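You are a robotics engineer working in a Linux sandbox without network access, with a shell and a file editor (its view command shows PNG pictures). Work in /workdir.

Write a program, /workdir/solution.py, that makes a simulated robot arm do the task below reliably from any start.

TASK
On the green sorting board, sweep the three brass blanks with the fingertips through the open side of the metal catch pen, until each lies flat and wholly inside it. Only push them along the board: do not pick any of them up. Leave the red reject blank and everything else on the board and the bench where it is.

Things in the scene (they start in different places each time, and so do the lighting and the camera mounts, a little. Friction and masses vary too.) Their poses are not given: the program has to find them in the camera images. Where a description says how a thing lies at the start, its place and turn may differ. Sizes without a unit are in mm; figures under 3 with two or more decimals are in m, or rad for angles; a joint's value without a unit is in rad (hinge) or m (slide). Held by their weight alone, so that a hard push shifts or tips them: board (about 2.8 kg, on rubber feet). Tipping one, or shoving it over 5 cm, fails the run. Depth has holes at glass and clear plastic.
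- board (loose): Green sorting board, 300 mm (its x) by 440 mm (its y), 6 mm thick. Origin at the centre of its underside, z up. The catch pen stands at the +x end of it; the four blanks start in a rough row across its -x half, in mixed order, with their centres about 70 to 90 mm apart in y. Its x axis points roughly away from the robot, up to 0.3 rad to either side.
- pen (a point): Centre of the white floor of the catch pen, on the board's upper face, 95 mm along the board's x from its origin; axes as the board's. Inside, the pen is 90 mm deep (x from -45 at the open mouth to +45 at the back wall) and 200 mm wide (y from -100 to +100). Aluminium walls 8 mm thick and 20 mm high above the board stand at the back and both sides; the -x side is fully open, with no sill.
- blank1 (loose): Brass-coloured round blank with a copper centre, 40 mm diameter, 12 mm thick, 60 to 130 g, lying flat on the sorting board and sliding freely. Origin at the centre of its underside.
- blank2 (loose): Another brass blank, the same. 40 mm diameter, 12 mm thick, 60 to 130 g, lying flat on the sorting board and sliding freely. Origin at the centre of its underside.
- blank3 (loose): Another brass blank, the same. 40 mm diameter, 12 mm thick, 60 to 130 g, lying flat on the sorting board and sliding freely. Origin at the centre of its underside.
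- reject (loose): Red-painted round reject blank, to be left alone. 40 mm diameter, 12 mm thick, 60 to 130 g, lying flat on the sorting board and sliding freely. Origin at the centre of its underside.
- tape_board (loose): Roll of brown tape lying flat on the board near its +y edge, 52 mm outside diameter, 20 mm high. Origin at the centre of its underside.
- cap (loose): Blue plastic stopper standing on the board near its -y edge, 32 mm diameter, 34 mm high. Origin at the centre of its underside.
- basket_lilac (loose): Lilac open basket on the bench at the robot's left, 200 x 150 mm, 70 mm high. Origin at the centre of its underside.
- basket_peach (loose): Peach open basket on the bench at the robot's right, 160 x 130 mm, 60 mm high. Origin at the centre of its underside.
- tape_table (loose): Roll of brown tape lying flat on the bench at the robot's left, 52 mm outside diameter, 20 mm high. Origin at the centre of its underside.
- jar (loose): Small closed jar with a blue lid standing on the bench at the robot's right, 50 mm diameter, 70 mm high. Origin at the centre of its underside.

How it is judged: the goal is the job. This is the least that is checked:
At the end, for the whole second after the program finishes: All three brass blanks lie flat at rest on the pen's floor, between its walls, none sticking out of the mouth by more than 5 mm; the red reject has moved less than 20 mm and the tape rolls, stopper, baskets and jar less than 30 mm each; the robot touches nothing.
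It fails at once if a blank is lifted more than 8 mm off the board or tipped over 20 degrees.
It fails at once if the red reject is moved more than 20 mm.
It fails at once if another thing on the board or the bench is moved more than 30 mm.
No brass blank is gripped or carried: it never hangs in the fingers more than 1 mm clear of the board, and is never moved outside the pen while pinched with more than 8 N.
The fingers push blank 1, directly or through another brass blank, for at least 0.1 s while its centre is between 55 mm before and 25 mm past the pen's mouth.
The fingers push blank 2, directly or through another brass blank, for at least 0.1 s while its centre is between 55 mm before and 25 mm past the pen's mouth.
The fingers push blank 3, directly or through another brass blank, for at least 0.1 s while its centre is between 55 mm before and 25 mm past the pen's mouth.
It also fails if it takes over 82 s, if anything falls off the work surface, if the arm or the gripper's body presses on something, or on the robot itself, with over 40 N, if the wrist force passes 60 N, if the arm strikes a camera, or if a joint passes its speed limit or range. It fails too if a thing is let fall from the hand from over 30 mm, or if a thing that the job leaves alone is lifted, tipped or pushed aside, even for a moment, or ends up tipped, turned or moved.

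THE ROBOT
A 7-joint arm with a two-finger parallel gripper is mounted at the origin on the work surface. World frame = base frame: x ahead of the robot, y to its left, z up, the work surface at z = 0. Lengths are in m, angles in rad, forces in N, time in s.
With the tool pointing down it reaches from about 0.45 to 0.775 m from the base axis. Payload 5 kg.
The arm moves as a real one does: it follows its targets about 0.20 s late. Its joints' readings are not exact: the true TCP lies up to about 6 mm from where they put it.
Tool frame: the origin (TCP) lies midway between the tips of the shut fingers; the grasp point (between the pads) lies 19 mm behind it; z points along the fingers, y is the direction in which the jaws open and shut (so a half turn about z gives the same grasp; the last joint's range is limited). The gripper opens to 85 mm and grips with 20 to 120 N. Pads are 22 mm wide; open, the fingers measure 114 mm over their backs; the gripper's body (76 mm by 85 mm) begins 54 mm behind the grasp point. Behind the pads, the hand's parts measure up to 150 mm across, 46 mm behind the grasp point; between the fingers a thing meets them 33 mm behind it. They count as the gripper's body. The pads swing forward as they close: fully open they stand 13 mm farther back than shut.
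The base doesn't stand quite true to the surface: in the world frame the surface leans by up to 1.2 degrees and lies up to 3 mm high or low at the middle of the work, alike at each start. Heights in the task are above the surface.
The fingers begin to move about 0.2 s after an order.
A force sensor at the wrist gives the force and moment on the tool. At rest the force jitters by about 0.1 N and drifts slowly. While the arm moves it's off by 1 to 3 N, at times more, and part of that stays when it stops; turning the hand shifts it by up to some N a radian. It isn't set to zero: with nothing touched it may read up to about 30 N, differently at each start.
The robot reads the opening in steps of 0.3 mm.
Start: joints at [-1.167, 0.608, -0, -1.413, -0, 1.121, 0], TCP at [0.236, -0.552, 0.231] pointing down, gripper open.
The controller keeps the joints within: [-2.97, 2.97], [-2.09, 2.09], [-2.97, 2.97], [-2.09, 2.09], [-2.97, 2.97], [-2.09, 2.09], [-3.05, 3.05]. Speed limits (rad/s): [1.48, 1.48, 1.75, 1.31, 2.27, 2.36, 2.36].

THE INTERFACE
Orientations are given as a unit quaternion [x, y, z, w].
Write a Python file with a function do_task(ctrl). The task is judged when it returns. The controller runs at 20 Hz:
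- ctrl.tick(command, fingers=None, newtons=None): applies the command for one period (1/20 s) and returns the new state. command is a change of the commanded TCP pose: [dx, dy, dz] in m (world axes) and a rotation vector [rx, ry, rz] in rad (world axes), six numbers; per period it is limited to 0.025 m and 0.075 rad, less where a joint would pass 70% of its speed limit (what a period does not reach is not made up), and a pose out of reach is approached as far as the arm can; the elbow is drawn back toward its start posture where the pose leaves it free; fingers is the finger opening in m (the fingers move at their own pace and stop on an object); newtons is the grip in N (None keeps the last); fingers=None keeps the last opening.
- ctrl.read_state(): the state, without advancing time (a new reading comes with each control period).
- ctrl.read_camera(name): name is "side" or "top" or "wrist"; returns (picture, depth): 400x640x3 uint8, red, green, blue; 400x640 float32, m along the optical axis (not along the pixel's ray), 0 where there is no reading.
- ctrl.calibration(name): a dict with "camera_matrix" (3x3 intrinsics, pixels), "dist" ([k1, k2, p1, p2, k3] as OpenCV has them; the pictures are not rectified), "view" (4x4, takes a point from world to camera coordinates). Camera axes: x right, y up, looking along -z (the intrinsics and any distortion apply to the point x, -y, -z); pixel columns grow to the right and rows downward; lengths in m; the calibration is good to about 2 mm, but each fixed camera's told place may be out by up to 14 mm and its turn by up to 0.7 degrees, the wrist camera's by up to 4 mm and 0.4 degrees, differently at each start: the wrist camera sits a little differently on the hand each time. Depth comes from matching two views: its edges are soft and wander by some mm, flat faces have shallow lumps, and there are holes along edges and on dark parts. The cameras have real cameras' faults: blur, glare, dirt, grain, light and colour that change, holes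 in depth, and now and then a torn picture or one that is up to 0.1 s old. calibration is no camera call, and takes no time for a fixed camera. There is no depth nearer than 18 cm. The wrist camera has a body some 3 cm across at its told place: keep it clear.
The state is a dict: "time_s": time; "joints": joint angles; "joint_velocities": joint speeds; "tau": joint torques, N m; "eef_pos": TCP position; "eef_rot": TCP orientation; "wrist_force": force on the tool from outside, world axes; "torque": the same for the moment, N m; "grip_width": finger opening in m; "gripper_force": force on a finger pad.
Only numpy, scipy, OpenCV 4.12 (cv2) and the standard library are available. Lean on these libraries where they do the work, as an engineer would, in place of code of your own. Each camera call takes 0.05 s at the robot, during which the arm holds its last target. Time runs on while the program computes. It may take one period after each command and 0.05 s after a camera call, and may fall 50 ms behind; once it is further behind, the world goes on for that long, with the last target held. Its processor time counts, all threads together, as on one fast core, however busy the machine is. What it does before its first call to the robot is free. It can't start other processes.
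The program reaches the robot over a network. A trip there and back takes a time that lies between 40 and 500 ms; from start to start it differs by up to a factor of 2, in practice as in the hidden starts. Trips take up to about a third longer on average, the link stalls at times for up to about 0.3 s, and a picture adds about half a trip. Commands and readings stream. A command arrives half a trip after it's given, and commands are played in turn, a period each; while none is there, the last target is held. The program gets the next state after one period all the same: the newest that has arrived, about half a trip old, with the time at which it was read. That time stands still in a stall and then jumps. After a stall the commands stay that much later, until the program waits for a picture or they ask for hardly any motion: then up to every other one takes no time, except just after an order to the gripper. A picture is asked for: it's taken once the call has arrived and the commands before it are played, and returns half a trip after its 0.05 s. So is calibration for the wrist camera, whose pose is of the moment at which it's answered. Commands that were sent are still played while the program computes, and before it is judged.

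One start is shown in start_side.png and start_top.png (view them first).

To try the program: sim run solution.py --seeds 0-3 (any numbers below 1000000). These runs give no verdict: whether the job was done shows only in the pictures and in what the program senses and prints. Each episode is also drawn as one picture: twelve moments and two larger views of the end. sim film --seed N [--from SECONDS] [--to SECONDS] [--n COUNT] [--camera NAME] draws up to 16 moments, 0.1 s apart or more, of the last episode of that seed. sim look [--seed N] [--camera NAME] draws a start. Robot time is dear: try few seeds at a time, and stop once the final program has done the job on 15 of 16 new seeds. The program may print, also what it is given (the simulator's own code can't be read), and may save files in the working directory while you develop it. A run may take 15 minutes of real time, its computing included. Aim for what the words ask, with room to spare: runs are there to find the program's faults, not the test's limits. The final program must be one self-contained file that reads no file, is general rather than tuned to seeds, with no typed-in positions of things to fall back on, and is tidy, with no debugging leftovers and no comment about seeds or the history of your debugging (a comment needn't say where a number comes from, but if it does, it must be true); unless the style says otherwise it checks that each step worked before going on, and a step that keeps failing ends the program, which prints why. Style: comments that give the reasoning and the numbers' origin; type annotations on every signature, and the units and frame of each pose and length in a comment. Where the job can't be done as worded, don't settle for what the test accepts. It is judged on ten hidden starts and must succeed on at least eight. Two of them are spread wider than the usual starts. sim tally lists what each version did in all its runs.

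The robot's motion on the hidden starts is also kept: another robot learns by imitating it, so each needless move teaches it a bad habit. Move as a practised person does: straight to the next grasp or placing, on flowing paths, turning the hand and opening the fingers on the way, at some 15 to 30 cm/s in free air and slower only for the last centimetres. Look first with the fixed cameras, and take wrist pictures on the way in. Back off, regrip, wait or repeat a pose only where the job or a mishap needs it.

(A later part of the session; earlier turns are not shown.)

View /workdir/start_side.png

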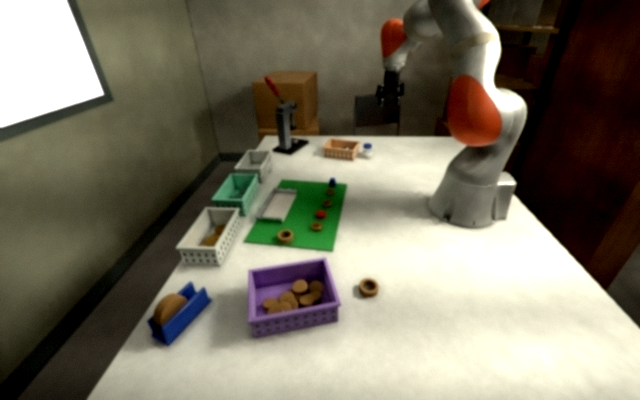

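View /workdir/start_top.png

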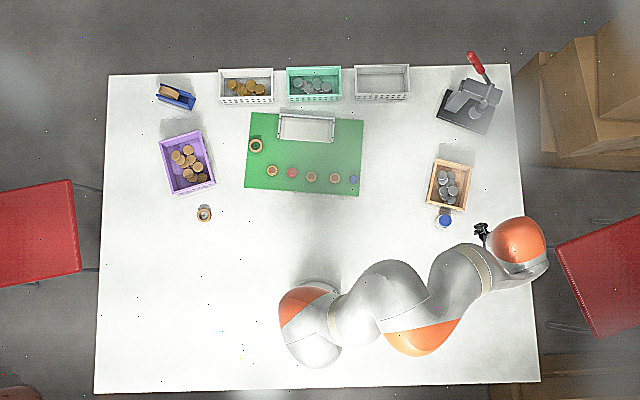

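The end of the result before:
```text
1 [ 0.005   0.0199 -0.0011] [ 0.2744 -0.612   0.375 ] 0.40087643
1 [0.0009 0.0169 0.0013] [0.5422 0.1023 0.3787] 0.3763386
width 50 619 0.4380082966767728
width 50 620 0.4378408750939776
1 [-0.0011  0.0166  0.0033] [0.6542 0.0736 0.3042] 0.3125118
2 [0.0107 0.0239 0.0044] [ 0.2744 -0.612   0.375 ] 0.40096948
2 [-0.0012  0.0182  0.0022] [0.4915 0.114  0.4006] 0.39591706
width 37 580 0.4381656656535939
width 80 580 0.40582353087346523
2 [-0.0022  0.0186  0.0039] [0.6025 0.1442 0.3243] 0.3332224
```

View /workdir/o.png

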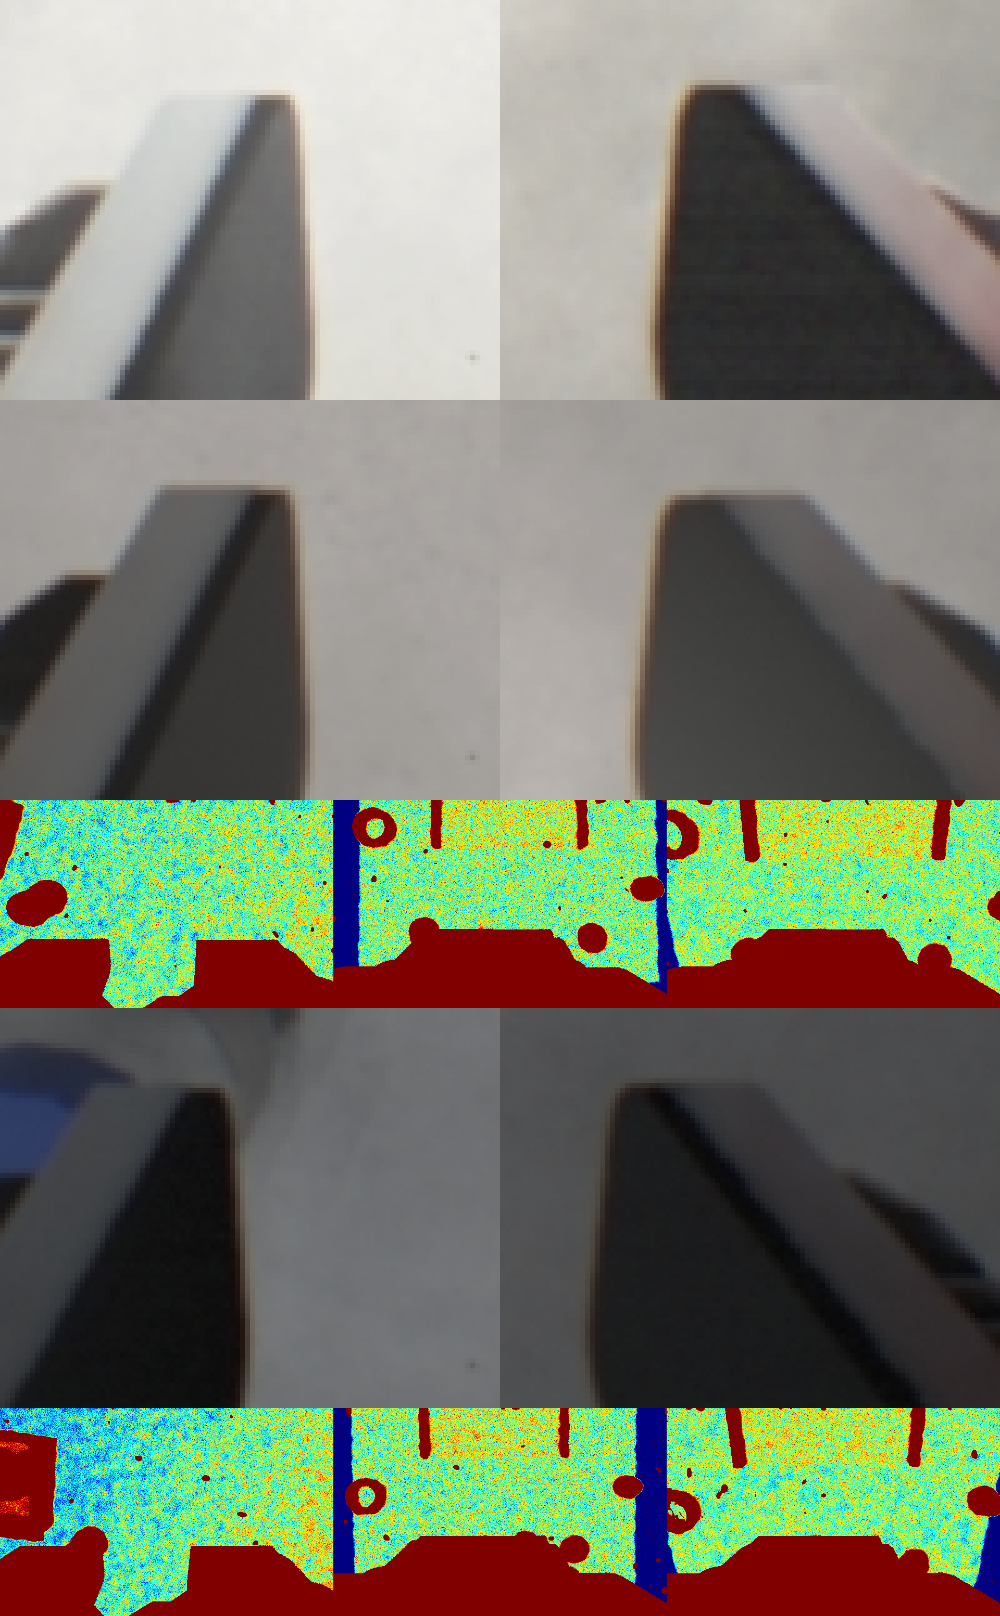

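```bash
cd /workdir; cat > v.py <<'E'
import pickle,numpy as np,cv2
from scipy.spatial.transform import Rotation as R
np.set_printoptions(precision=4,suppress=True,linewidth=160)
out=[]
for k in (1,2):
    d=pickle.load(open(f'data/p{k}.pkl','rb'))
    r=[]
    pl={1:[0,.0166,.003],2:[-.002,.0186,.0039]}[k]
    c0={1:[.6,.08],2:[.52,.12]}[k]
    for (im,dp),c in [d['top']]+[x[:2] for x in d['shots'][1:4]]:
        X,Y=np.meshgrid(np.arange(.2,-.2,-.001)+c0[0],np.arange(.25,-.25,-.001)+c0[1],indexing='ij')
        P=np.dstack([X,Y,pl[0]*(X-.6)+pl[1]*Y+pl[2]])@c['view'][:3,:3].T+c['view'][:3,3];K=c['camera_matrix']
        o=cv2.remap(im,(K[0,2]-K[0,0]*P[...,0]/P[...,2]).astype('f4'),(K[1,2]+K[0,0]*P[...,1]/P[...,2]).astype('f4'),1)
        r.append(o[...,::-1].copy())
    g=[cv2.cvtColor(x,6) for x in r]
    out.append(np.hstack([r[0],r[2],np.dstack(g[1:])]))
    (im,dp),c,s=d['shots'][3];im=im[...,::-1].copy()
    Rt=R.from_quat(s['eef_rot']).as_matrix()
    for x in(-.011,.011):
      for y in (-.013,.013):
        for z in (-.001,-.038):
            P=c['view'][:3,:3]@(s['eef_pos']+Rt@[x,y,z])+c['view'][:3,3]
            cv2.circle(im,(int(K[0,2]-K[0,0]*P[0]/P[2]),int(K[1,2]+K[0,0]*P[1]/P[2])),2,(0,0,255),-1)
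    if k==1: f=cv2.resize(im[200:400,170:545],None,fx=4,fy=4)
cv2.imwrite('o.png',np.vstack(out+[f]))
E
python3 v.py
```

View /workdir/o.png

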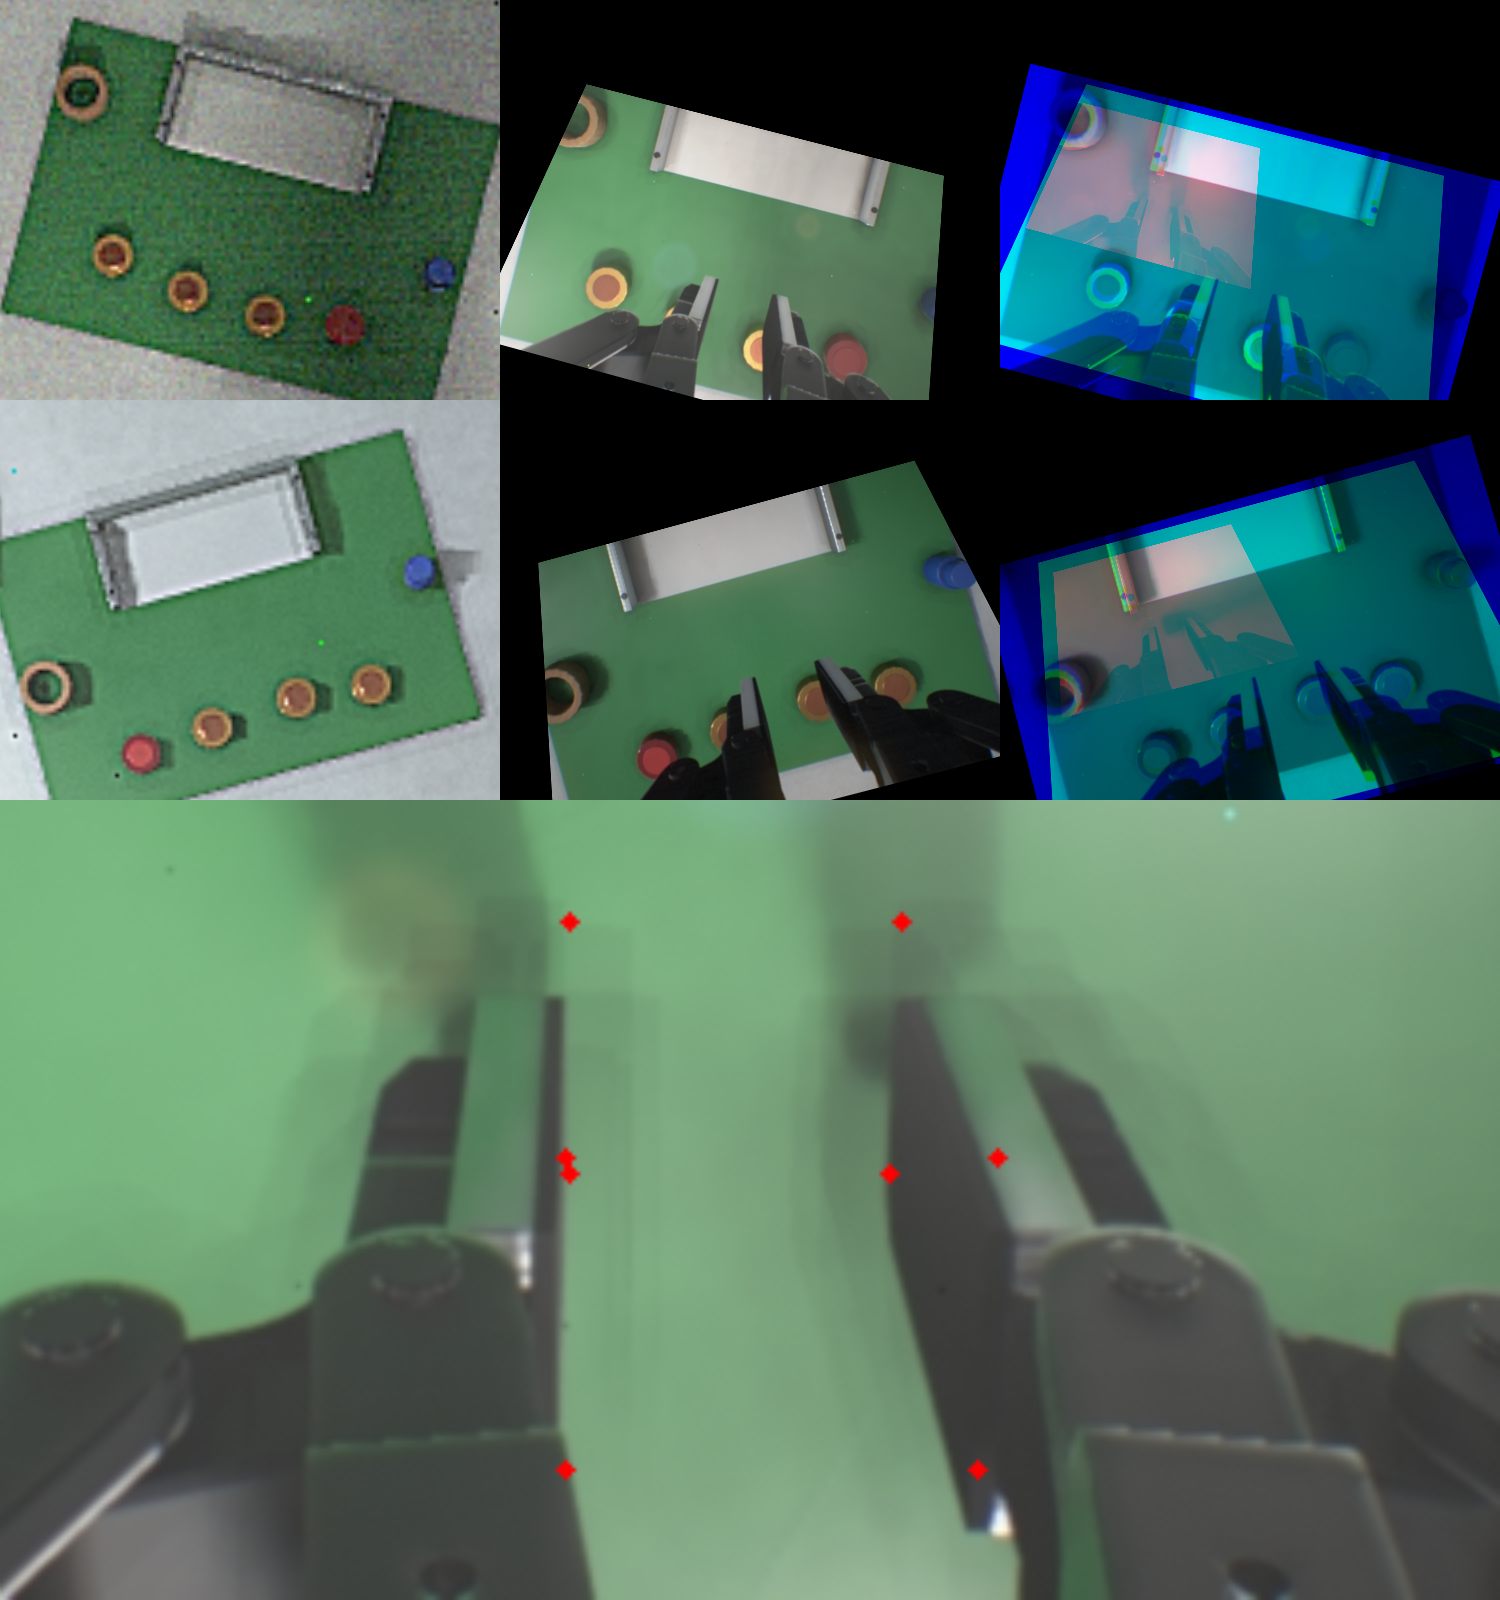

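```bash
cd /workdir; cat > solution.py <<'E'
"""Sweep the three brass blanks into the catch pen with the fingertips.

The top camera finds the board roughly. One wrist picture on the way in gives the
board's pose and height and the blanks. Each blank is then pushed along a smooth
curve in the fork of the slightly opened fingers, and a wrist picture at the end
of the stroke checks that it arrived.

The board is never touched to find its height: the arm is so stiff (about 20 N/mm,
measured) and answers so late that even a slow touch can overload the wrist.

Units are m, rad, s and N. Frames:
  world   the robot's base.
  board   origin under the board's centre, x toward the pen; a "height" is
          measured from the board's upper face.
  tool    origin at the TCP, z along the fingers, y across the jaws. Its x is
          the way the hand pushes, and the side where the wrist camera sits.
  camera  OpenCV's: x right, y down, z ahead.
"""
from dataclasses import dataclass, replace
from itertools import combinations, permutations, product
from typing import Any

import cv2
import numpy as np
from scipy.interpolate import BPoly
from scipy.optimize import least_squares
from scipy.spatial.transform import Rotation

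Array = np.ndarray
Window = tuple[float, float, float, float]  # x from, x to, y from, y to; board frame, m

# The things, from the task's description (board frame, m).
BOARD_HALF = (0.150, 0.220)
BOARD_THICKNESS = 0.006
MOUTH_X, BACK_X = 0.050, 0.140
PEN_HALF_WIDTH, WALL = 0.100, 0.008
BLANK_RADIUS, BLANK_HEIGHT = 0.020, 0.012
TAPE_RADIUS, TAPE_HEIGHT = 0.026, 0.020
CAP_RADIUS, CAP_HEIGHT = 0.016, 0.034
COPPER_RADIUS, TAPE_HOLE_RADIUS = 0.0125, 0.016  # estimated from pictures

# The hand, from the robot's description (tool frame, m).
OPEN = 0.085
PAD_HALF_WIDTH = 0.011
FINGER_THICKNESS = 0.0145  # (114 mm over the backs - 85 mm) / 2
OPEN_TIP_Z = -0.013

# The arm (m). Shoulder height (world) and wrist-to-TCP length fit the joint readings.
SHOULDER = np.array([0.0, 0.0, 0.36])
HAND_LENGTH = 0.30
WRIST_REACH = (0.445, 0.78)  # from the shoulder: elbow limit at 0.41, arm straight at 0.82

# Pushing. A 24 mm gap meets the rim 37 degrees to either side of the push, so the
# blank centres itself between the pads' front edges and cannot be pinched.
FORK = 0.024
FORK_LEAD = PAD_HALF_WIDTH + np.sqrt(BLANK_RADIUS**2 - (FORK / 2) ** 2)  # TCP to blank centre
RUN_UP = 0.012  # the fingers come down this far short of the blank
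TIP_HEIGHT = 0.0055  # near half a blank's thickness: room for error both ways
# Resting places, board frame: mid-depth, 15 mm between blanks and 25 mm to the walls.
SLOTS = np.array([[0.095, -0.055], [0.095, 0.0], [0.095, 0.055]])
GOOD_CLEARANCE, LEAST_CLEARANCE = 0.015, 0.004  # to everything beside a stroke

# TCP for the wrist look (board x, y, height). Mouth and row both fit in the picture,
# with some 35 mm in hand for the top camera's error (14 mm, and 0.7 degrees at 1.8 m).
LOOK = (-0.012, -0.005, 0.26)

PERIOD = 0.05
AIR_SPEED, PUSH_SPEED, NEAR_SPEED = 0.28, 0.12, 0.05  # m/s
ACCELERATION = 0.7  # m/s^2
TURN_SPEED = 1.0  # rad/s, under the controller's 1.5
FORCE_LIMIT = 12.0  # N: a blank slides with about 1 N, the sensor wanders by about 3 N
TRIES = 3
LAST_START = 68.0  # s: a later stroke might not be over within the 82 s allowed


class Failure(Exception):
    """A step did not work; the message says why."""


def heading_vector(angle: Array | float) -> Array:
    """Unit vectors (..., 2) at the given angles (rad) from x toward y."""
    return np.stack([np.cos(angle), np.sin(angle)], axis=-1)


@dataclass(frozen=True)
class Board:
    origin: Array  # world x, y, m
    yaw: float  # world, rad
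    plane: Array  # upper face: world z = plane . (x, y, 1), m

    def to_world(self, xy: Array, height: float) -> Array:
        """Board-frame points (..., 2) at a height, as world points (..., 3); m."""
        axes = heading_vector(np.array([self.yaw, self.yaw + np.pi / 2]))
        flat = self.origin + np.asarray(xy) @ axes
        z = flat @ self.plane[:2] + self.plane[2] + height
        return np.concatenate([flat, z[..., None]], axis=-1)

    def shifted(self, xy: Array, turn: float = 0.0) -> "Board":
        """The board moved to xy (m) and turned (rad) in its own frame."""
        return replace(self, origin=self.to_world(xy, 0.0)[:2], yaw=self.yaw + turn)


@dataclass(frozen=True)
class Shot:
    rgb: Array  # float32, 0..255
    depth: Array  # m along the optical axis, 0 where unknown
    matrix: Array  # intrinsics, pixels
    pose: Array  # 4x4, camera to world, m


# ---------------------------------------------------------------- seeing


def camera_pose(calibration: dict) -> Array:
    """4x4 pose, camera to world (m), with the told axes turned into OpenCV's."""
    return np.linalg.inv(calibration["view"]) @ np.diag([1.0, -1.0, -1.0, 1.0])


def make_shot(images: tuple[Array, Array], calibration: dict, pose: Array) -> Shot:
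    """Rectify a picture and its depth; pose is camera to world, m."""
    rgb, depth = images
    matrix = np.asarray(calibration["camera_matrix"], float)
    maps = cv2.initUndistortRectifyMap(matrix, np.asarray(calibration["dist"], float), None,
                                       matrix, depth.shape[::-1], cv2.CV_32FC1)
    return Shot(cv2.remap(rgb, *maps, cv2.INTER_LINEAR).astype(np.float32),
                cv2.remap(depth, *maps, cv2.INTER_NEAREST), matrix, pose)


def tint(shot: Shot, colour: str) -> Array:
    """How strongly each pixel has a colour, -1..1, with grey at 0.

    Ratios ignore shadow and exposure. Saturating early keeps patches washed out
    by glare nearly as strong as the rest; the 10 tames the grain of dark pixels.
    """
    r, g, b = cv2.split(cv2.GaussianBlur(shot.rgb, (0, 0), 0.8))
    excess = {"green": g - np.maximum(r, b), "red": r - g, "blue": b - g}[colour]
    return np.tanh(excess / (r + g + b + 10) * (12 if colour == "green" else 7))


def grid(window: Window, step: float) -> tuple[Array, Array]:
    """Board-frame x and y (m) of each pixel of a plan view: rows along x, columns along y."""
    return np.meshgrid(np.arange(window[0], window[1] + step / 2, step),
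                       np.arange(window[2], window[3] + step / 2, step), indexing="ij")


def plan_view(shot: Shot, image: Array, board: Board, height: float, window: Window,
              step: float) -> Array:
    """Resample an image of the shot on grid(window, step) at a height (m); 0 where unseen."""
    corners = np.array([window[0], window[2]]) + step * np.array([[0, 1], [1, 0], [0, 0]])
    across, down, first = (board.to_world(corners, height) - shot.pose[:3, 3]) @ shot.pose[:3, :3]
    homography = shot.matrix @ np.column_stack([across - first, down - first, first])
    return cv2.warpPerspective(image, homography, grid(window, step)[0].shape[::-1],
                               flags=cv2.INTER_LINEAR | cv2.WARP_INVERSE_MAP)


def board_pattern(window: Window, step: float) -> Array:
    """Plan view of the board: 1 where it is green, 0 in the pen and off the edge."""
    x, y = grid(window, step)
    on_board = np.minimum(BOARD_HALF[0] - abs(x), BOARD_HALF[1] - abs(y))
    off_pen = np.maximum(MOUTH_X - x, abs(y) - PEN_HALF_WIDTH - WALL)
    return np.clip(np.minimum(on_board, off_pen) / step + 0.5, 0, 1).astype(np.float32)


def fit_board(shot: Shot, seen: Array, guess: Board, reach: float, turns: Array) -> Board:
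    """Match the board's green outline within reach (m) and turns (rad) of a guess.

    seen is 1 at the shot's usable pixels.
    """
    green = np.maximum(tint(shot, "green"), 0)
    half_x, half_y = BOARD_HALF[0] + 0.02, BOARD_HALF[1] + 0.02
    window = (-half_x, half_x, -half_y, half_y)
    wide = (-half_x - reach, half_x + reach, -half_y - reach, half_y + reach)

    step = 0.005
    pattern = board_pattern(window, step) - 0.5
    matches = []
    for turn in turns:
        turned = guess.shifted(np.zeros(2), turn)
        view = plan_view(shot, (green - 0.4) * seen, turned, 0.0, wide, step)
        _, score, _, (column, row) = cv2.minMaxLoc(cv2.matchTemplate(view, pattern, cv2.TM_CCORR))
        matches.append((score, turned.shifted(np.array([row, column]) * step - reach)))
    board = max(matches, key=lambda match: match[0])[1]

    step = 0.002
    view = plan_view(shot, green, board, 0.0, window, step)
    mask = cv2.erode((plan_view(shot, seen, board, 0.0, window, step) > 0.99).astype(np.uint8),
                     np.ones((7, 7)))
    try:
        score, warp = cv2.findTransformECC(
            board_pattern(window, step), view, np.eye(2, 3, dtype=np.float32), cv2.MOTION_EUCLIDEAN,
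            (cv2.TERM_CRITERIA_COUNT | cv2.TERM_CRITERIA_EPS, 25, 1e-5), mask, 5)
    except cv2.error as error:
        raise Failure("the board's outline was not found") from error
    if score < 0.6:
        raise Failure(f"the board's outline matches poorly ({score:.2f})")
    centre = np.array([half_y, half_x]) / step
    shift = (warp @ np.append(centre, 1) - centre)[::-1] * step
    return board.shifted(shift, float(np.arctan2(warp[0, 1], warp[0, 0])))


def fit_plane(shot: Shot) -> Array:
    """The board's upper face (as Board.plane) from the depth of its green pixels."""
    green = cv2.erode((tint(shot, "green") > 0.4).astype(np.uint8), np.ones((13, 13)))
    v, u = (index[::23] for index in np.nonzero((green > 0) & (shot.depth > 0)))
    if len(u) < 500:
        raise Failure("too little of the board has depth")
    rays = np.column_stack([u, v, np.ones(len(u))]) @ np.linalg.inv(shot.matrix).T
    points = (rays * shot.depth[v, u, None]) @ shot.pose[:3, :3].T + shot.pose[:3, 3]
    design = np.column_stack([points[:, :2], np.ones(len(u))])
    fit = least_squares(lambda plane: design @ plane - points[:, 2],
                        [0.0, 0.0, np.median(points[:, 2])], loss="cauchy", f_scale=0.002)
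    if np.median(abs(fit.fun)) > 0.002 or np.hypot(*fit.x[:2]) > np.radians(3):
        raise Failure("the board's depth is not that of a level plane")
    return fit.x


def find_round(shot: Shot, board: Board, colour: str, rings: list[tuple[float, float]],
               height: float, window: Window, count: int, least_score: float) -> Array:
    """Centres (n, 2) (board frame, m) of up to count round things in a window, best first.

    rings gives the thing's look at that height as (outer radius in m, tint), from the
    outside in, against a ground of tint -1.
    """
    step, radius = 0.001, rings[0][0]
    pad = radius + 0.006
    distance = np.hypot(*grid((-pad, pad, -pad, pad), step))
    pattern = np.full(distance.shape, -1, np.float32)
    for ring_radius, value in rings:
        pattern[distance <= ring_radius] = value
    padded = (window[0] - pad, window[1] + pad, window[2] - pad, window[3] + pad)
    view = plan_view(shot, tint(shot, colour), board, height, padded, step)
    scores = cv2.matchTemplate(view, pattern, cv2.TM_CCOEFF_NORMED)
    # The normalised score also rewards faint look-alikes such as lens flares, so the
    # pattern's amplitude in the picture must be real too.
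    strength = cv2.matchTemplate(view, pattern, cv2.TM_CCOEFF) / (pattern.var() * pattern.size)
    scores[strength < 0.12] = 0
    centres = []
    for _ in range(count):
        _, score, _, (column, row) = cv2.minMaxLoc(scores)
        if score < least_score:
            break
        centres.append([window[0] + row * step, window[2] + column * step])
        cv2.circle(scores, (column, row), int(1.7 * radius / step), 0, -1)
    return np.array(centres).reshape(-1, 2)


def find_blanks(shot: Shot, board: Board, window: Window, count: int) -> Array:
    """Centres (n, 2) of up to count blanks, brass or red (board frame, m)."""
    rings = [(BLANK_RADIUS, 0.3), (COPPER_RADIUS, 1.0)]
    return find_round(shot, board, "red", rings, BLANK_HEIGHT, window, count, 0.6)


def is_red(shot: Shot, board: Board, centre: Array) -> bool:
    """Whether the blank at centre (board frame, m) is the reject."""
    window = (-BLANK_RADIUS, BLANK_RADIUS, -BLANK_RADIUS, BLANK_RADIUS)
    face = plan_view(shot, shot.rgb, board.shifted(centre), BLANK_HEIGHT, window, 0.001)
    r, g, b = face[np.hypot(*grid(window, 0.001)) < 0.9 * BLANK_RADIUS].mean(axis=0)
    # Hue, 0 for red and 1 for yellow: glare or a finger in front adds only grey.
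    return bool(g - b < 0.22 * (r - b))


def in_pen(centres: Array) -> Array:
    """Whether blanks (..., 2) (board frame, m) lie wholly inside, with 5 mm to spare."""
    x, y = centres[..., 0], centres[..., 1]
    return (x > MOUTH_X + BLANK_RADIUS + 0.005) & (x < BACK_X) & (abs(y) < PEN_HALF_WIDTH)


def mount_error(shot: Shot, mount: Array, opening: float) -> Array:
    """How far (tool frame, m) the wrist camera is from its told mount (camera to tool).

    The open pads are a gauge fixed to the tool: the gap between them gives the
    camera's distance, and their place in the picture its sideways shift. Uncorrected,
    the mount's 4 mm would use up most of the room between board and blank top.
    """
    def pixels(points: Array, error: Array) -> Array:
        """Tool-frame points (..., 3), m, as (column, row) with the camera moved by error."""
        local = (points - mount[:3, 3] - error) @ mount[:3, :3] @ shot.matrix.T
        return local[..., :2] / local[..., 2:]

    def edge(strip: Array) -> float:
        """Sub-pixel place of the steepest fall from light to dark along the rows of a strip."""
        fall = np.median(strip[:, :-2] - strip[:, 2:], axis=0)
        peak = 2 + int(np.argmax(fall[2:-2]))
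        if fall[peak] < 0.1:
            raise Failure("the fingertips do not stand out in the wrist picture")
        near = np.arange(peak - 2, peak + 3)
        return float(np.average(near, weights=np.maximum(fall[near], 0))) + 1

    light = cv2.GaussianBlur(shot.rgb.max(axis=2), (0, 0), 0.7)
    # The tip edge of each pad's inner face, from front corner to rear corner.
    tips = np.array([[[x, side * opening / 2, OPEN_TIP_Z] for x in (PAD_HALF_WIDTH, -PAD_HALF_WIDTH)]
                     for side in (-1, 1)])
    search = 32  # pixels, 9 mm at the pads
    found = []
    for front, rear in pixels(tips, np.zeros(3)):
        outward = int(np.sign(front[0] - shot.matrix[0, 2]))
        row = int(front[1]) + search  # rows from here on cross the edge wherever the mount is
        columns = int(front[0]) + outward * np.arange(-search, search)
        strip = light[row:row + 21, columns]
        column = columns[0] + outward * edge(strip / np.median(strip[:, :8]))
        # Only some 8 pixels of the dark inner face show at the front corner.
        columns = round(column) + outward * np.arange(4, 9)
        strip = light[row - 2 * search:row + 10, columns].T
        found.append([column, row + 10, row - 2 * search + edge(strip / strip.max())])

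    def misfit(error: Array) -> Array:
        """Pixels between the edges found and those seen from a camera moved by error (m)."""
        return np.array([[np.interp(row, line[:, 1], line[:, 0]) - column, line[0, 1] - tip_row]
                         for line, (column, row, tip_row) in zip(pixels(tips, error), found)]).ravel()

    fit = least_squares(misfit, np.zeros(3), x_scale=0.001)
    if abs(fit.fun).max() > 3 or np.linalg.norm(fit.x) > 0.010 or abs(fit.x[2]) > 0.006:
        raise Failure("the fingertips are not where the wrist camera should see them")
    return fit.x


# ---------------------------------------------------------------- planning


@dataclass(frozen=True)
class Stroke:
    tcp: Array  # (n, 2), board frame, m
    heading: Array  # (n,), of the tool's x in the board frame, rad
    goal: Array  # where the blank ends, board frame, m


def bezier(controls: Array, samples: int) -> tuple[Array, Array]:
    """Points and tangents (samples, ...) of the curves with control points (order, ...)."""
    curve, u = BPoly(np.asarray(controls)[:, None], [0, 1]), np.linspace(0, 1, samples)
    return curve(u), curve(u, 1)


def stroke_choices(start: Array, goal: Array, obstacles: Array) -> tuple[list[Stroke], Array, Array]:
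    """Curves for a blank from start to goal (board frame, m), the hand along their tangent.

    Returns the strokes, what their turning costs, and their clearances (m) to each of
    the obstacles, which are rows of x, y, radius (board frame, m).
    """
    first, last = np.array(list(product(np.linspace(-0.8, 0.8, 17), np.linspace(-0.3, 0.3, 5)))).T
    handle = np.linalg.norm(goal - start) / 3
    centre, tangent = bezier(np.broadcast_arrays(start, start + handle * heading_vector(first),
                                                 goal - handle * heading_vector(last), goal), 30)
    heading = np.arctan2(tangent[..., 1], tangent[..., 0])
    tcp = centre - FORK_LEAD * heading_vector(heading)
    tcp = np.concatenate([tcp[:1] - RUN_UP * heading_vector(first), tcp])
    heading = np.concatenate([heading[:1], heading])

    # The blank is a disc, and the two fingers together a box about the TCP.
    offset = obstacles[:, :2] - tcp[:, :, None]
    along = np.einsum("nckd,ncd->nck", offset, heading_vector(heading))
    across = np.einsum("nckd,ncd->nck", offset, heading_vector(heading + np.pi / 2))
    to_fingers = np.hypot(np.maximum(abs(along) - PAD_HALF_WIDTH, 0),
                          np.maximum(abs(across) - FORK / 2 - FINGER_THICKNESS, 0))
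    to_blank = np.hypot(along - FORK_LEAD, across)[1:] - BLANK_RADIUS
    clearance = np.minimum(to_fingers.min(axis=0), to_blank.min(axis=0)) - obstacles[:, 2]
    turning = len(heading) * (np.diff(heading, axis=0) ** 2).sum(axis=0) + last**2
    return [Stroke(tcp[:, i], heading[:, i], goal) for i in range(len(first))], turning, clearance


def plan_strokes(brass: Array, bystanders: Array) -> list[Stroke]:
    """Strokes, in order, for those brass blanks (n, 2) that are not yet in the pen.

    bystanders are rows of x, y, radius; all in the board frame, m. Blanks keep their
    left-to-right order, so paths never cross. Taking an inner blank first can free
    the way for an outer one, so every order is tried.
    """
    parked, loose = brass[in_pen(brass)], brass[~in_pen(brass)]
    loose = loose[np.argsort(loose[:, 1])]
    count = len(loose)
    free = [slot for slot in SLOTS if (np.linalg.norm(parked - slot, axis=1) > 2 * BLANK_RADIUS).all()]
    walls = [[x, side * (PEN_HALF_WIDTH + WALL / 2), WALL / 2]
             for x in np.arange(MOUTH_X, BACK_X - 0.03, 0.012) for side in (-1, 1)]
    best_cost, best = np.inf, None
    for goals in combinations(free, count):
        blanks = [[*centre, BLANK_RADIUS] for centre in (*loose, *goals, *parked)]
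        obstacles = np.vstack([blanks, bystanders, walls])
        choices = [stroke_choices(start, goal, obstacles) for start, goal in zip(loose, goals)]
        for order in permutations(range(count)):
            present = np.ones(len(obstacles), bool)
            present[count:2 * count] = False  # the goals, still empty
            total, strokes = 0.1 * abs(np.diff(order)).sum(), []  # neighbours in turn: less travel
            for i in order:
                candidates, turning, clearances = choices[i]
                present[i] = False
                clearance = clearances[:, present].min(axis=1)
                # 3 mm short of a good clearance weighs as much as turning through a radian.
                cost = turning + (np.maximum(GOOD_CLEARANCE - clearance, 0) / 0.003) ** 2
                cost[clearance < LEAST_CLEARANCE] = np.inf
                total += cost.min()
                strokes.append(candidates[int(cost.argmin())])
                present[count + i] = True
            if total < best_cost:
                best_cost, best = total, strokes
    if best is None:
        raise Failure("there is no clear way to push every blank into the pen")
    return best


# ---------------------------------------------------------------- moving


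def lean(tcp: Array, yaw: float) -> float:
    """Pitch (rad, wrist ahead of the tips) that keeps a TCP (world, m) within reach.

    It is zero for most of the bench. Pitching about the jaws' axis keeps both
    fingertips at one height.
    """
    d = tcp - SHOULDER
    ahead = d[:2] @ heading_vector(yaw)
    # Law of cosines for shoulder, TCP and wrist, at either end of the wrist's reach.
    sine = (np.square(WRIST_REACH) - d @ d - HAND_LENGTH**2) / (2 * HAND_LENGTH * np.hypot(ahead, d[2]))
    least, most = np.arcsin(np.clip(sine, -1, 1)) - np.arctan2(d[2], ahead)
    soft = 0.02  # rad over which the lean eases in
    return float(soft * (np.logaddexp(0, least / soft) - np.logaddexp(0, -most / soft)))


class Robot:
    """The arm, commanded by absolute poses, and its cameras."""

    def __init__(self, ctrl: Any) -> None:
        self.ctrl = ctrl
        self.lens = ctrl.calibration("wrist")
        self.mount = np.linalg.inv(self.tool_pose()) @ camera_pose(self.lens)  # camera to tool
        self.sync()

    def tool_pose(self) -> Array:
        """4x4 pose, tool to world (m), as last read."""
        state = self.ctrl.read_state()
        pose = np.eye(4)
        pose[:3, :3], pose[:3, 3] = Rotation.from_quat(state["eef_rot"]).as_matrix(), state["eef_pos"]
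        return pose

    def sync(self) -> None:
        """At rest, take the reading as the commanded pose: clipped commands are never made up."""
        pose = self.tool_pose()
        self.position = pose[:3, 3]  # world, m
        self.rotation = Rotation.from_matrix(pose[:3, :3])
        self.yaw = float(np.arctan2(pose[1, 0], pose[0, 0]))  # of the tool's x, world, rad

    def rest(self, periods: int) -> None:
        for _ in range(periods):
            self.ctrl.tick(np.zeros(6))

    def wrist_shot(self) -> Shot:
        images = self.ctrl.read_camera("wrist")
        return make_shot(images, self.lens, self.tool_pose() @ self.mount)

    def follow(self, points: Array, yaws: Array, speeds: Array, fingers: float | None = None,
               guarded: Array | None = None) -> None:
        """Run through points (n, 3) (world, m) and yaws (n,) (world, rad), from rest to rest.

        speeds (n,) are limits in m/s. Where guarded (n,) is true, an unexpected force
        stops the move with a Failure.
        """
        lengths = np.maximum(np.linalg.norm(np.diff(points, axis=0), axis=1), 1e-6)
        speeds = np.array(speeds, float)
        speeds[1:] = np.minimum(speeds[1:], TURN_SPEED * lengths / (abs(np.diff(yaws)) + 1e-9))
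        speeds[[0, -1]] = 0
        run = np.append(0, np.cumsum(lengths))
        speeds = np.sqrt((speeds**2 + 2 * ACCELERATION * abs(run[:, None] - run)).min(axis=1))
        times = np.append(0, np.cumsum(2 * lengths / (speeds[:-1] + speeds[1:])))
        ticks = np.linspace(0, times[-1], int(times[-1] / PERIOD) + 2)[1:]
        samples = np.column_stack([np.interp(ticks, times, values) for values in (*points.T, yaws)])
        watch = np.zeros(len(ticks)) if guarded is None else np.interp(ticks, times, guarded)

        quiet_force = self.ctrl.read_state()["wrist_force"]
        for sample, watching in zip(samples, watch):
            position, yaw = sample[:3], sample[3]
            rotation = Rotation.from_euler("xyz", [np.pi, lean(position, yaw), yaw])
            turn = (rotation * self.rotation.inv()).as_rotvec()
            state = self.ctrl.tick(np.append(position - self.position, turn), fingers=fingers)
            self.position, self.rotation, self.yaw = position, rotation, yaw
            force = np.linalg.norm(state["wrist_force"] - quiet_force)
            if watching and force > FORCE_LIMIT:
                raise Failure(f"the fingers met a force of {force:.0f} N")

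    def fly(self, vias: list[Array], goal: Array, yaw: float, fingers: float | None = None,
            landing: bool = False) -> None:
        """Curve through the air to goal, drawn toward vias (world, m), turning to yaw (rad)."""
        points, _ = bezier(np.array([self.position, *vias, goal]), 100)
        # The turn is over before the fingers are down among the things.
        share = np.clip(np.linspace(-0.1, 1.2, len(points)), 0, 1)
        yaws = self.yaw + (yaw - self.yaw) * share**2 * (3 - 2 * share)
        near = landing & (np.linalg.norm(points - goal, axis=1) < 0.012)
        self.follow(points, yaws, np.where(near, NEAR_SPEED, AIR_SPEED), fingers)

    def way_out(self) -> Array:
        """Via point (world, m) that takes the fingers back off a blank and up over the things."""
        return self.position + np.append(-0.025 * heading_vector(self.yaw), 0.075)


# ---------------------------------------------------------------- the job


def attempt(what: str, step: Any) -> Any:
    """Repeat a step that only looks: pictures can be torn or stale."""
    for _ in range(TRIES):
        try:
            return step()
        except Failure as failure:
            reason = failure
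            print(f"{what}: {reason}")
    raise Failure(f"{what} failed {TRIES} times: {reason}")


def overview(robot: Robot) -> tuple[Board, Array]:
    """From the top camera: the rough board, and tape and stopper as x, y, radius (board, m)."""
    calibration = robot.ctrl.calibration("top")
    shot = make_shot(robot.ctrl.read_camera("top"), calibration, camera_pose(calibration))
    # The search is centred on the arm's reach and covers all of it ahead of the robot.
    ahead = Board(np.array([np.mean(WRIST_REACH), 0.0]), 0.0, np.array([0.0, 0.0, BOARD_THICKNESS]))
    board = fit_board(shot, np.ones_like(shot.depth), ahead, 0.4, np.linspace(-0.6, 0.6, 21))
    half_x, half_y = BOARD_HALF
    tape = find_round(shot, board, "red", [(TAPE_RADIUS, 1.0), (TAPE_HOLE_RADIUS, -1.0)], TAPE_HEIGHT,
                      (-half_x, half_x, half_y / 2, half_y), 1, 0.4)
    cap = find_round(shot, board, "blue", [(CAP_RADIUS, 1.0)], CAP_HEIGHT / 2,
                     (-half_x, half_x, -half_y, -half_y / 2), 1, 0.4)
    if not len(tape) or not len(cap):
        raise Failure("the tape roll or the stopper was not found on the board")
    return board, np.array([[*tape[0], TAPE_RADIUS], [*cap[0], CAP_RADIUS]])


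def correct_mount(robot: Robot) -> None:
    """Measure where the wrist camera really sits, while the fingers are wide open."""
    opening = robot.ctrl.read_state()["grip_width"]
    robot.mount[:3, 3] += mount_error(robot.wrist_shot(), robot.mount, opening)


def look_at_board(robot: Robot, guess: Board) -> tuple[Shot, Board]:
    """A wrist picture with the arm at rest, and the board's exact pose from it."""
    robot.rest(5)  # the arm runs 0.2 s behind its targets
    shot = robot.wrist_shot()
    if abs(robot.ctrl.read_state()["joint_velocities"]).max() > 0.05:
        raise Failure("the arm was still moving")
    robot.sync()
    # The fingers are too near to have depth, which masks them; small holes are closed.
    seen = cv2.morphologyEx((shot.depth > 0).astype(np.float32), cv2.MORPH_CLOSE, np.ones((25, 25)))
    return shot, fit_board(shot, seen, replace(guess, plane=fit_plane(shot)), 0.06, np.zeros(1))


def sort_blanks(shot: Shot, board: Board, others: Array) -> tuple[Array, Array]:
    """The brass blanks (3, 2), and others (rows of x, y, radius) plus the reject; board, m."""
    half_x, half_y = np.array(BOARD_HALF) - BLANK_RADIUS / 2
    centres = find_blanks(shot, board, (-half_x, half_x, -half_y, half_y), 6)
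    apart = np.linalg.norm(centres[:, None] - others[:, :2], axis=2) > others[:, 2] + BLANK_RADIUS / 2
    centres = centres[apart.all(axis=1)][:4]
    red = np.array([is_red(shot, board, centre) for centre in centres], bool)
    if (len(centres), red.sum()) != (4, 1):
        raise Failure(f"{(~red).sum()} brass and {red.sum()} red blanks are in sight, not 3 and 1")
    return centres[~red], np.vstack([others, [*centres[red][0], BLANK_RADIUS]])


def sweep(robot: Robot, board: Board, stroke: Stroke, tip_height: float, from_above: bool) -> None:
    """Come down behind a blank and push it along its stroke, tips at tip_height (m)."""
    points, yaws = board.to_world(stroke.tcp, tip_height), board.yaw + stroke.heading
    # A leaning pad dips one corner.
    points[:, 2] += [PAD_HALF_WIDTH * abs(np.sin(lean(*pose))) for pose in zip(points, yaws)]
    # Between strokes this arc tops out over 55 mm up, well above the 34 mm stopper.
    over = points[0] + [0.0, 0.0, 0.075]
    robot.fly([over + [0.0, 0.0, 0.03]] if from_above else [robot.way_out(), over], points[0], yaws[0],
              FORK, landing=True)
    meeting = np.linalg.norm(points - points[0], axis=1) < RUN_UP + 0.008
    robot.follow(points, yaws, np.where(meeting, NEAR_SPEED, PUSH_SPEED), guarded=np.ones(len(points)))


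def check_arrival(robot: Robot, board: Board, goals: Array) -> None:
    """Check in a wrist picture that a blank lies in the pen at each goal (n, 2) (board, m)."""
    shot = robot.wrist_shot()
    for x, y in goals:
        found = find_blanks(shot, board, (x - 0.03, x + 0.03, y - 0.02, y + 0.02), 1)
        if not in_pen(found).any():
            raise Failure(f"no blank is in the pen at y = {1000 * y:.0f} mm")


def run(robot: Robot) -> None:
    board, others = attempt("finding the board", lambda: overview(robot))
    attempt("finding the fingertips", lambda: correct_mount(robot))
    vias = []
    for _ in range(TRIES + 1):
        robot.fly(vias, board.to_world(LOOK[:2], LOOK[2]), board.yaw, OPEN)
        shot, board = attempt("measuring the board", lambda: look_at_board(robot, board))
        try:
            brass, bystanders = sort_blanks(shot, board, others)
            if in_pen(brass).all():
                return
            strokes = plan_strokes(brass, bystanders)
            for stroke in strokes:
                if robot.ctrl.read_state()["time_s"] > LAST_START:
                    raise Failure("time is running out")
                sweep(robot, board, stroke, TIP_HEIGHT, from_above=stroke is strokes[0])
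                attempt("checking the stroke", lambda: check_arrival(robot, board, stroke.goal[None]))
            robot.fly([robot.way_out()], robot.way_out() + [0.0, 0.0, 0.04], robot.yaw)
            goals = np.vstack([brass[in_pen(brass)], *(stroke.goal for stroke in strokes)])
            attempt("checking the pen", lambda: check_arrival(robot, board, goals))
            return
        except Failure as failure:
            reason = failure
            print(f"looking again, because {reason}")
            vias = [robot.way_out()]
    raise Failure(f"the blanks are not all in the pen: {reason}")


def do_task(ctrl: Any) -> None:
    try:
        run(Robot(ctrl))
        print("Done: all three brass blanks are in the pen.")
    except Failure as failure:
        print(f"Stopped: {failure}")
E
cat > t.py <<'E'
import pickle,numpy as np,cv2,time,types
import solution as S
from scipy.spatial.transform import Rotation as R
np.set_printoptions(precision=4,suppress=True,linewidth=160)
def pose(s):
    T=np.eye(4);T[:3,:3]=R.from_quat(s['eef_rot']).as_matrix();T[:3,3]=s['eef_pos'];return T
def top(im,c):
    rb=types.SimpleNamespace(ctrl=types.SimpleNamespace(calibration=lambda n:c,read_camera=lambda n:im))
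    t=time.process_time();b,o=S.overview(rb);print('top',b.origin,round(b.yaw,3),o.ravel(),round(time.process_time()-t,3))
    sh=S.make_shot(im,c,S.camera_pose(c))
    try:
        br,by=S.sort_blanks(sh,b,o);print('   ',br.ravel(),by[-1])
    except S.Failure as e:print(e)
    return b,o
for k in (0,1,2):
    d=pickle.load(open(f'data/p{k}.pkl','rb'))
    b,o=top(*d['top'])
    im,c,s=(*d['wrist'],d['s']) if k==0 else d['shots'][0]
    M=np.linalg.inv(pose(s))@S.camera_pose(c)
    e=S.mount_error(S.make_shot(im,c,None),M,s['grip_width']);print('mount',e*1e3);M[:3,3]+=e
    if k==0:continue
    for im,c,s in d['shots'][1:3]:
        shot=S.make_shot(im,c,pose(s)@M);t=time.process_time()
        seen = cv2.morphologyEx((shot.depth > 0).astype(np.float32), cv2.MORPH_CLOSE, np.ones((25, 25)))
        w=S.fit_board(shot, seen, S.replace(b, plane=S.fit_plane(shot)), 0.06, np.zeros(1));print(w,w.plane@[.6,0,1])
        cs=S.find_blanks(shot,w,(-.14,.14,-.21,.21),6);print(cs.ravel(),[S.is_red(shot,w,x) for x in cs],time.process_time()-t)
        q=s['joints'];W=pose(s)@[0,0,-.3,1];print('wrist dist',np.linalg.norm(W[:3]-S.SHOULDER),np.sqrt(.3364+.336*np.cos(q[3])))
c=d['top'][1]
for s in range(1,13):
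    top((cv2.imread(f'pics/look_{s}.png')[...,::-1].copy(),np.ones((400,640),'f4')),c)
E
OMP_NUM_THREADS=1 python3 t.py
```

```text
top [ 0.5567 -0.1135] -0.304 [ 0.029  0.19   0.026  0.099 -0.192  0.016] 0.07
    [-0.084 -0.035 -0.075  0.034 -0.075  0.12 ] [-0.076 -0.115  0.02 ]
mount [5.2114 0.0613 3.2036]
top [0.5812 0.08  ] -0.249 [ 0.077  0.19   0.026 -0.011 -0.197  0.016] 0.058
    [-0.087  0.041 -0.092 -0.039 -0.071  0.122] [-0.082 -0.119  0.02 ]
mount [6.0811 0.6188 1.8704]
Board(origin=array([0.5641, 0.0788]), yaw=np.float64(-0.2601668683439493), plane=array([0.001 , 0.017 , 0.0007])) 0.0012781002298116544
[-0.074  0.121 -0.082 -0.118 -0.092 -0.038 -0.086  0.041] [False, True, False, False] 0.046618589000000044
wrist dist 0.4692712550249412 0.46923708491401867
Board(origin=array([0.5635, 0.0776]), yaw=np.float64(-0.23575541261583566), plane=array([-0.0012,  0.0165,  0.0022])) 0.001487983314926201
[-0.07   0.125 -0.082 -0.113 -0.094 -0.034] [False, True, False] 0.04140709599999992
wrist dist 0.5969623827737391 0.5968610180727592
top [0.4891 0.1396] 0.267 [-0.009  0.19   0.026  0.003 -0.197  0.016] 0.049
    [-0.091 -0.121 -0.084 -0.046 -0.09   0.042] [-0.096  0.117  0.02 ]
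mount [4.6618 3.942  2.8006]
Board(origin=array([0.5009, 0.1186]), yaw=np.float64(0.2805626092106104), plane=array([-0.0013,  0.0182,  0.0014])) 0.0006808426826360858
[-0.096  0.12  -0.092 -0.12  -0.084 -0.044 -0.09   0.046] [True, False, False, False] 0.038120924
wrist dist 0.43356218956185166 0.43347024321716726
Board(origin=array([0.5001, 0.1201]), yaw=np.float64(0.2917693217843771), plane=array([-0.0017,  0.0186,  0.002 ])) 0.0009517260057328072
[-0.093 -0.12  -0.084 -0.044 -0.092  0.12  -0.087  0.046] [False, False, True, False] 0.060067982000000075
wrist dist 0.5694334683819406 0.5692796960664542
top [0.4891 0.1396] 0.267 [-0.009  0.19   0.026  0.003 -0.197  0.016] 0.048
    [-0.091 -0.121 -0.084 -0.046 -0.09   0.042] [-0.096  0.117  0.02 ]
top [0.5601 0.105 ] -0.286 [ 0.077  0.189  0.026 -0.011 -0.197  0.016] 0.051
    [-0.086  0.039 -0.091 -0.041 -0.07   0.121] [-0.081 -0.12   0.02 ]
top [ 0.6256 -0.0346] 0.002 [-0.049  0.187  0.026 -0.012 -0.194  0.016] 0.05
    [-0.088  0.04  -0.092  0.12  -0.098 -0.121] [-0.079 -0.045  0.02 ]
top [0.5357 0.1255] -0.289 [ 0.028  0.184  0.026 -0.006 -0.193  0.016] 0.054
    [-0.082 -0.122 -0.074 -0.041 -0.087  0.042] [-0.07   0.123  0.02 ]
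top [0.5491 0.1352] -0.141 [ 0.075  0.187  0.026 -0.064 -0.195  0.016] 0.054
    [-0.088  0.119 -0.099 -0.124 -0.099 -0.036] [-0.087  0.044  0.02 ]
top [0.5347 0.0133] -0.107 [-0.072  0.188  0.026 -0.089 -0.195  0.016] 0.048
    [-0.099  0.115 -0.08  -0.046 -0.1    0.045] [-0.071 -0.12   0.02 ]
top [0.5916 0.0995] -0.213 [ 0.018  0.186  0.026 -0.013 -0.195  0.016] 0.055
    [-0.092  0.038 -0.091 -0.118 -0.07   0.124] [-0.076 -0.042  0.02 ]
top [0.5298 0.1002] 0.122 [-0.033  0.187  0.026 -0.028 -0.2    0.016] 0.051
    [-0.075 -0.124 -0.093  0.12  -0.095  0.034] [-0.098 -0.043  0.02 ]
top [0.5248 0.0409] 0.166 [ 0.096  0.19   0.026  0.038 -0.195  0.016] 0.051
    [-0.099  0.042 -0.099 -0.042 -0.09   0.12 ] [-0.078 -0.115  0.02 ]
top [0.5427 0.0681] -0.262 [-0.046  0.189  0.026 -0.052 -0.197  0.016] 0.052
    [-0.085 -0.126 -0.096  0.121 -0.083  0.041] [-0.088 -0.037  0.02 ]
top [ 0.5008 -0.0889] -0.298 [ 0.005  0.186  0.026 -0.061 -0.192  0.016] 0.048
    [-0.095 -0.114 -0.08   0.035 -0.072 -0.039] [-0.081  0.118  0.02 ]
top [0.5595 0.0198] -0.226 [ 0.084  0.191  0.026  0.025 -0.194  0.016] 0.048
    [-0.073 -0.038 -0.09  -0.126 -0.086  0.123] [-0.097  0.035  0.02 ]
```

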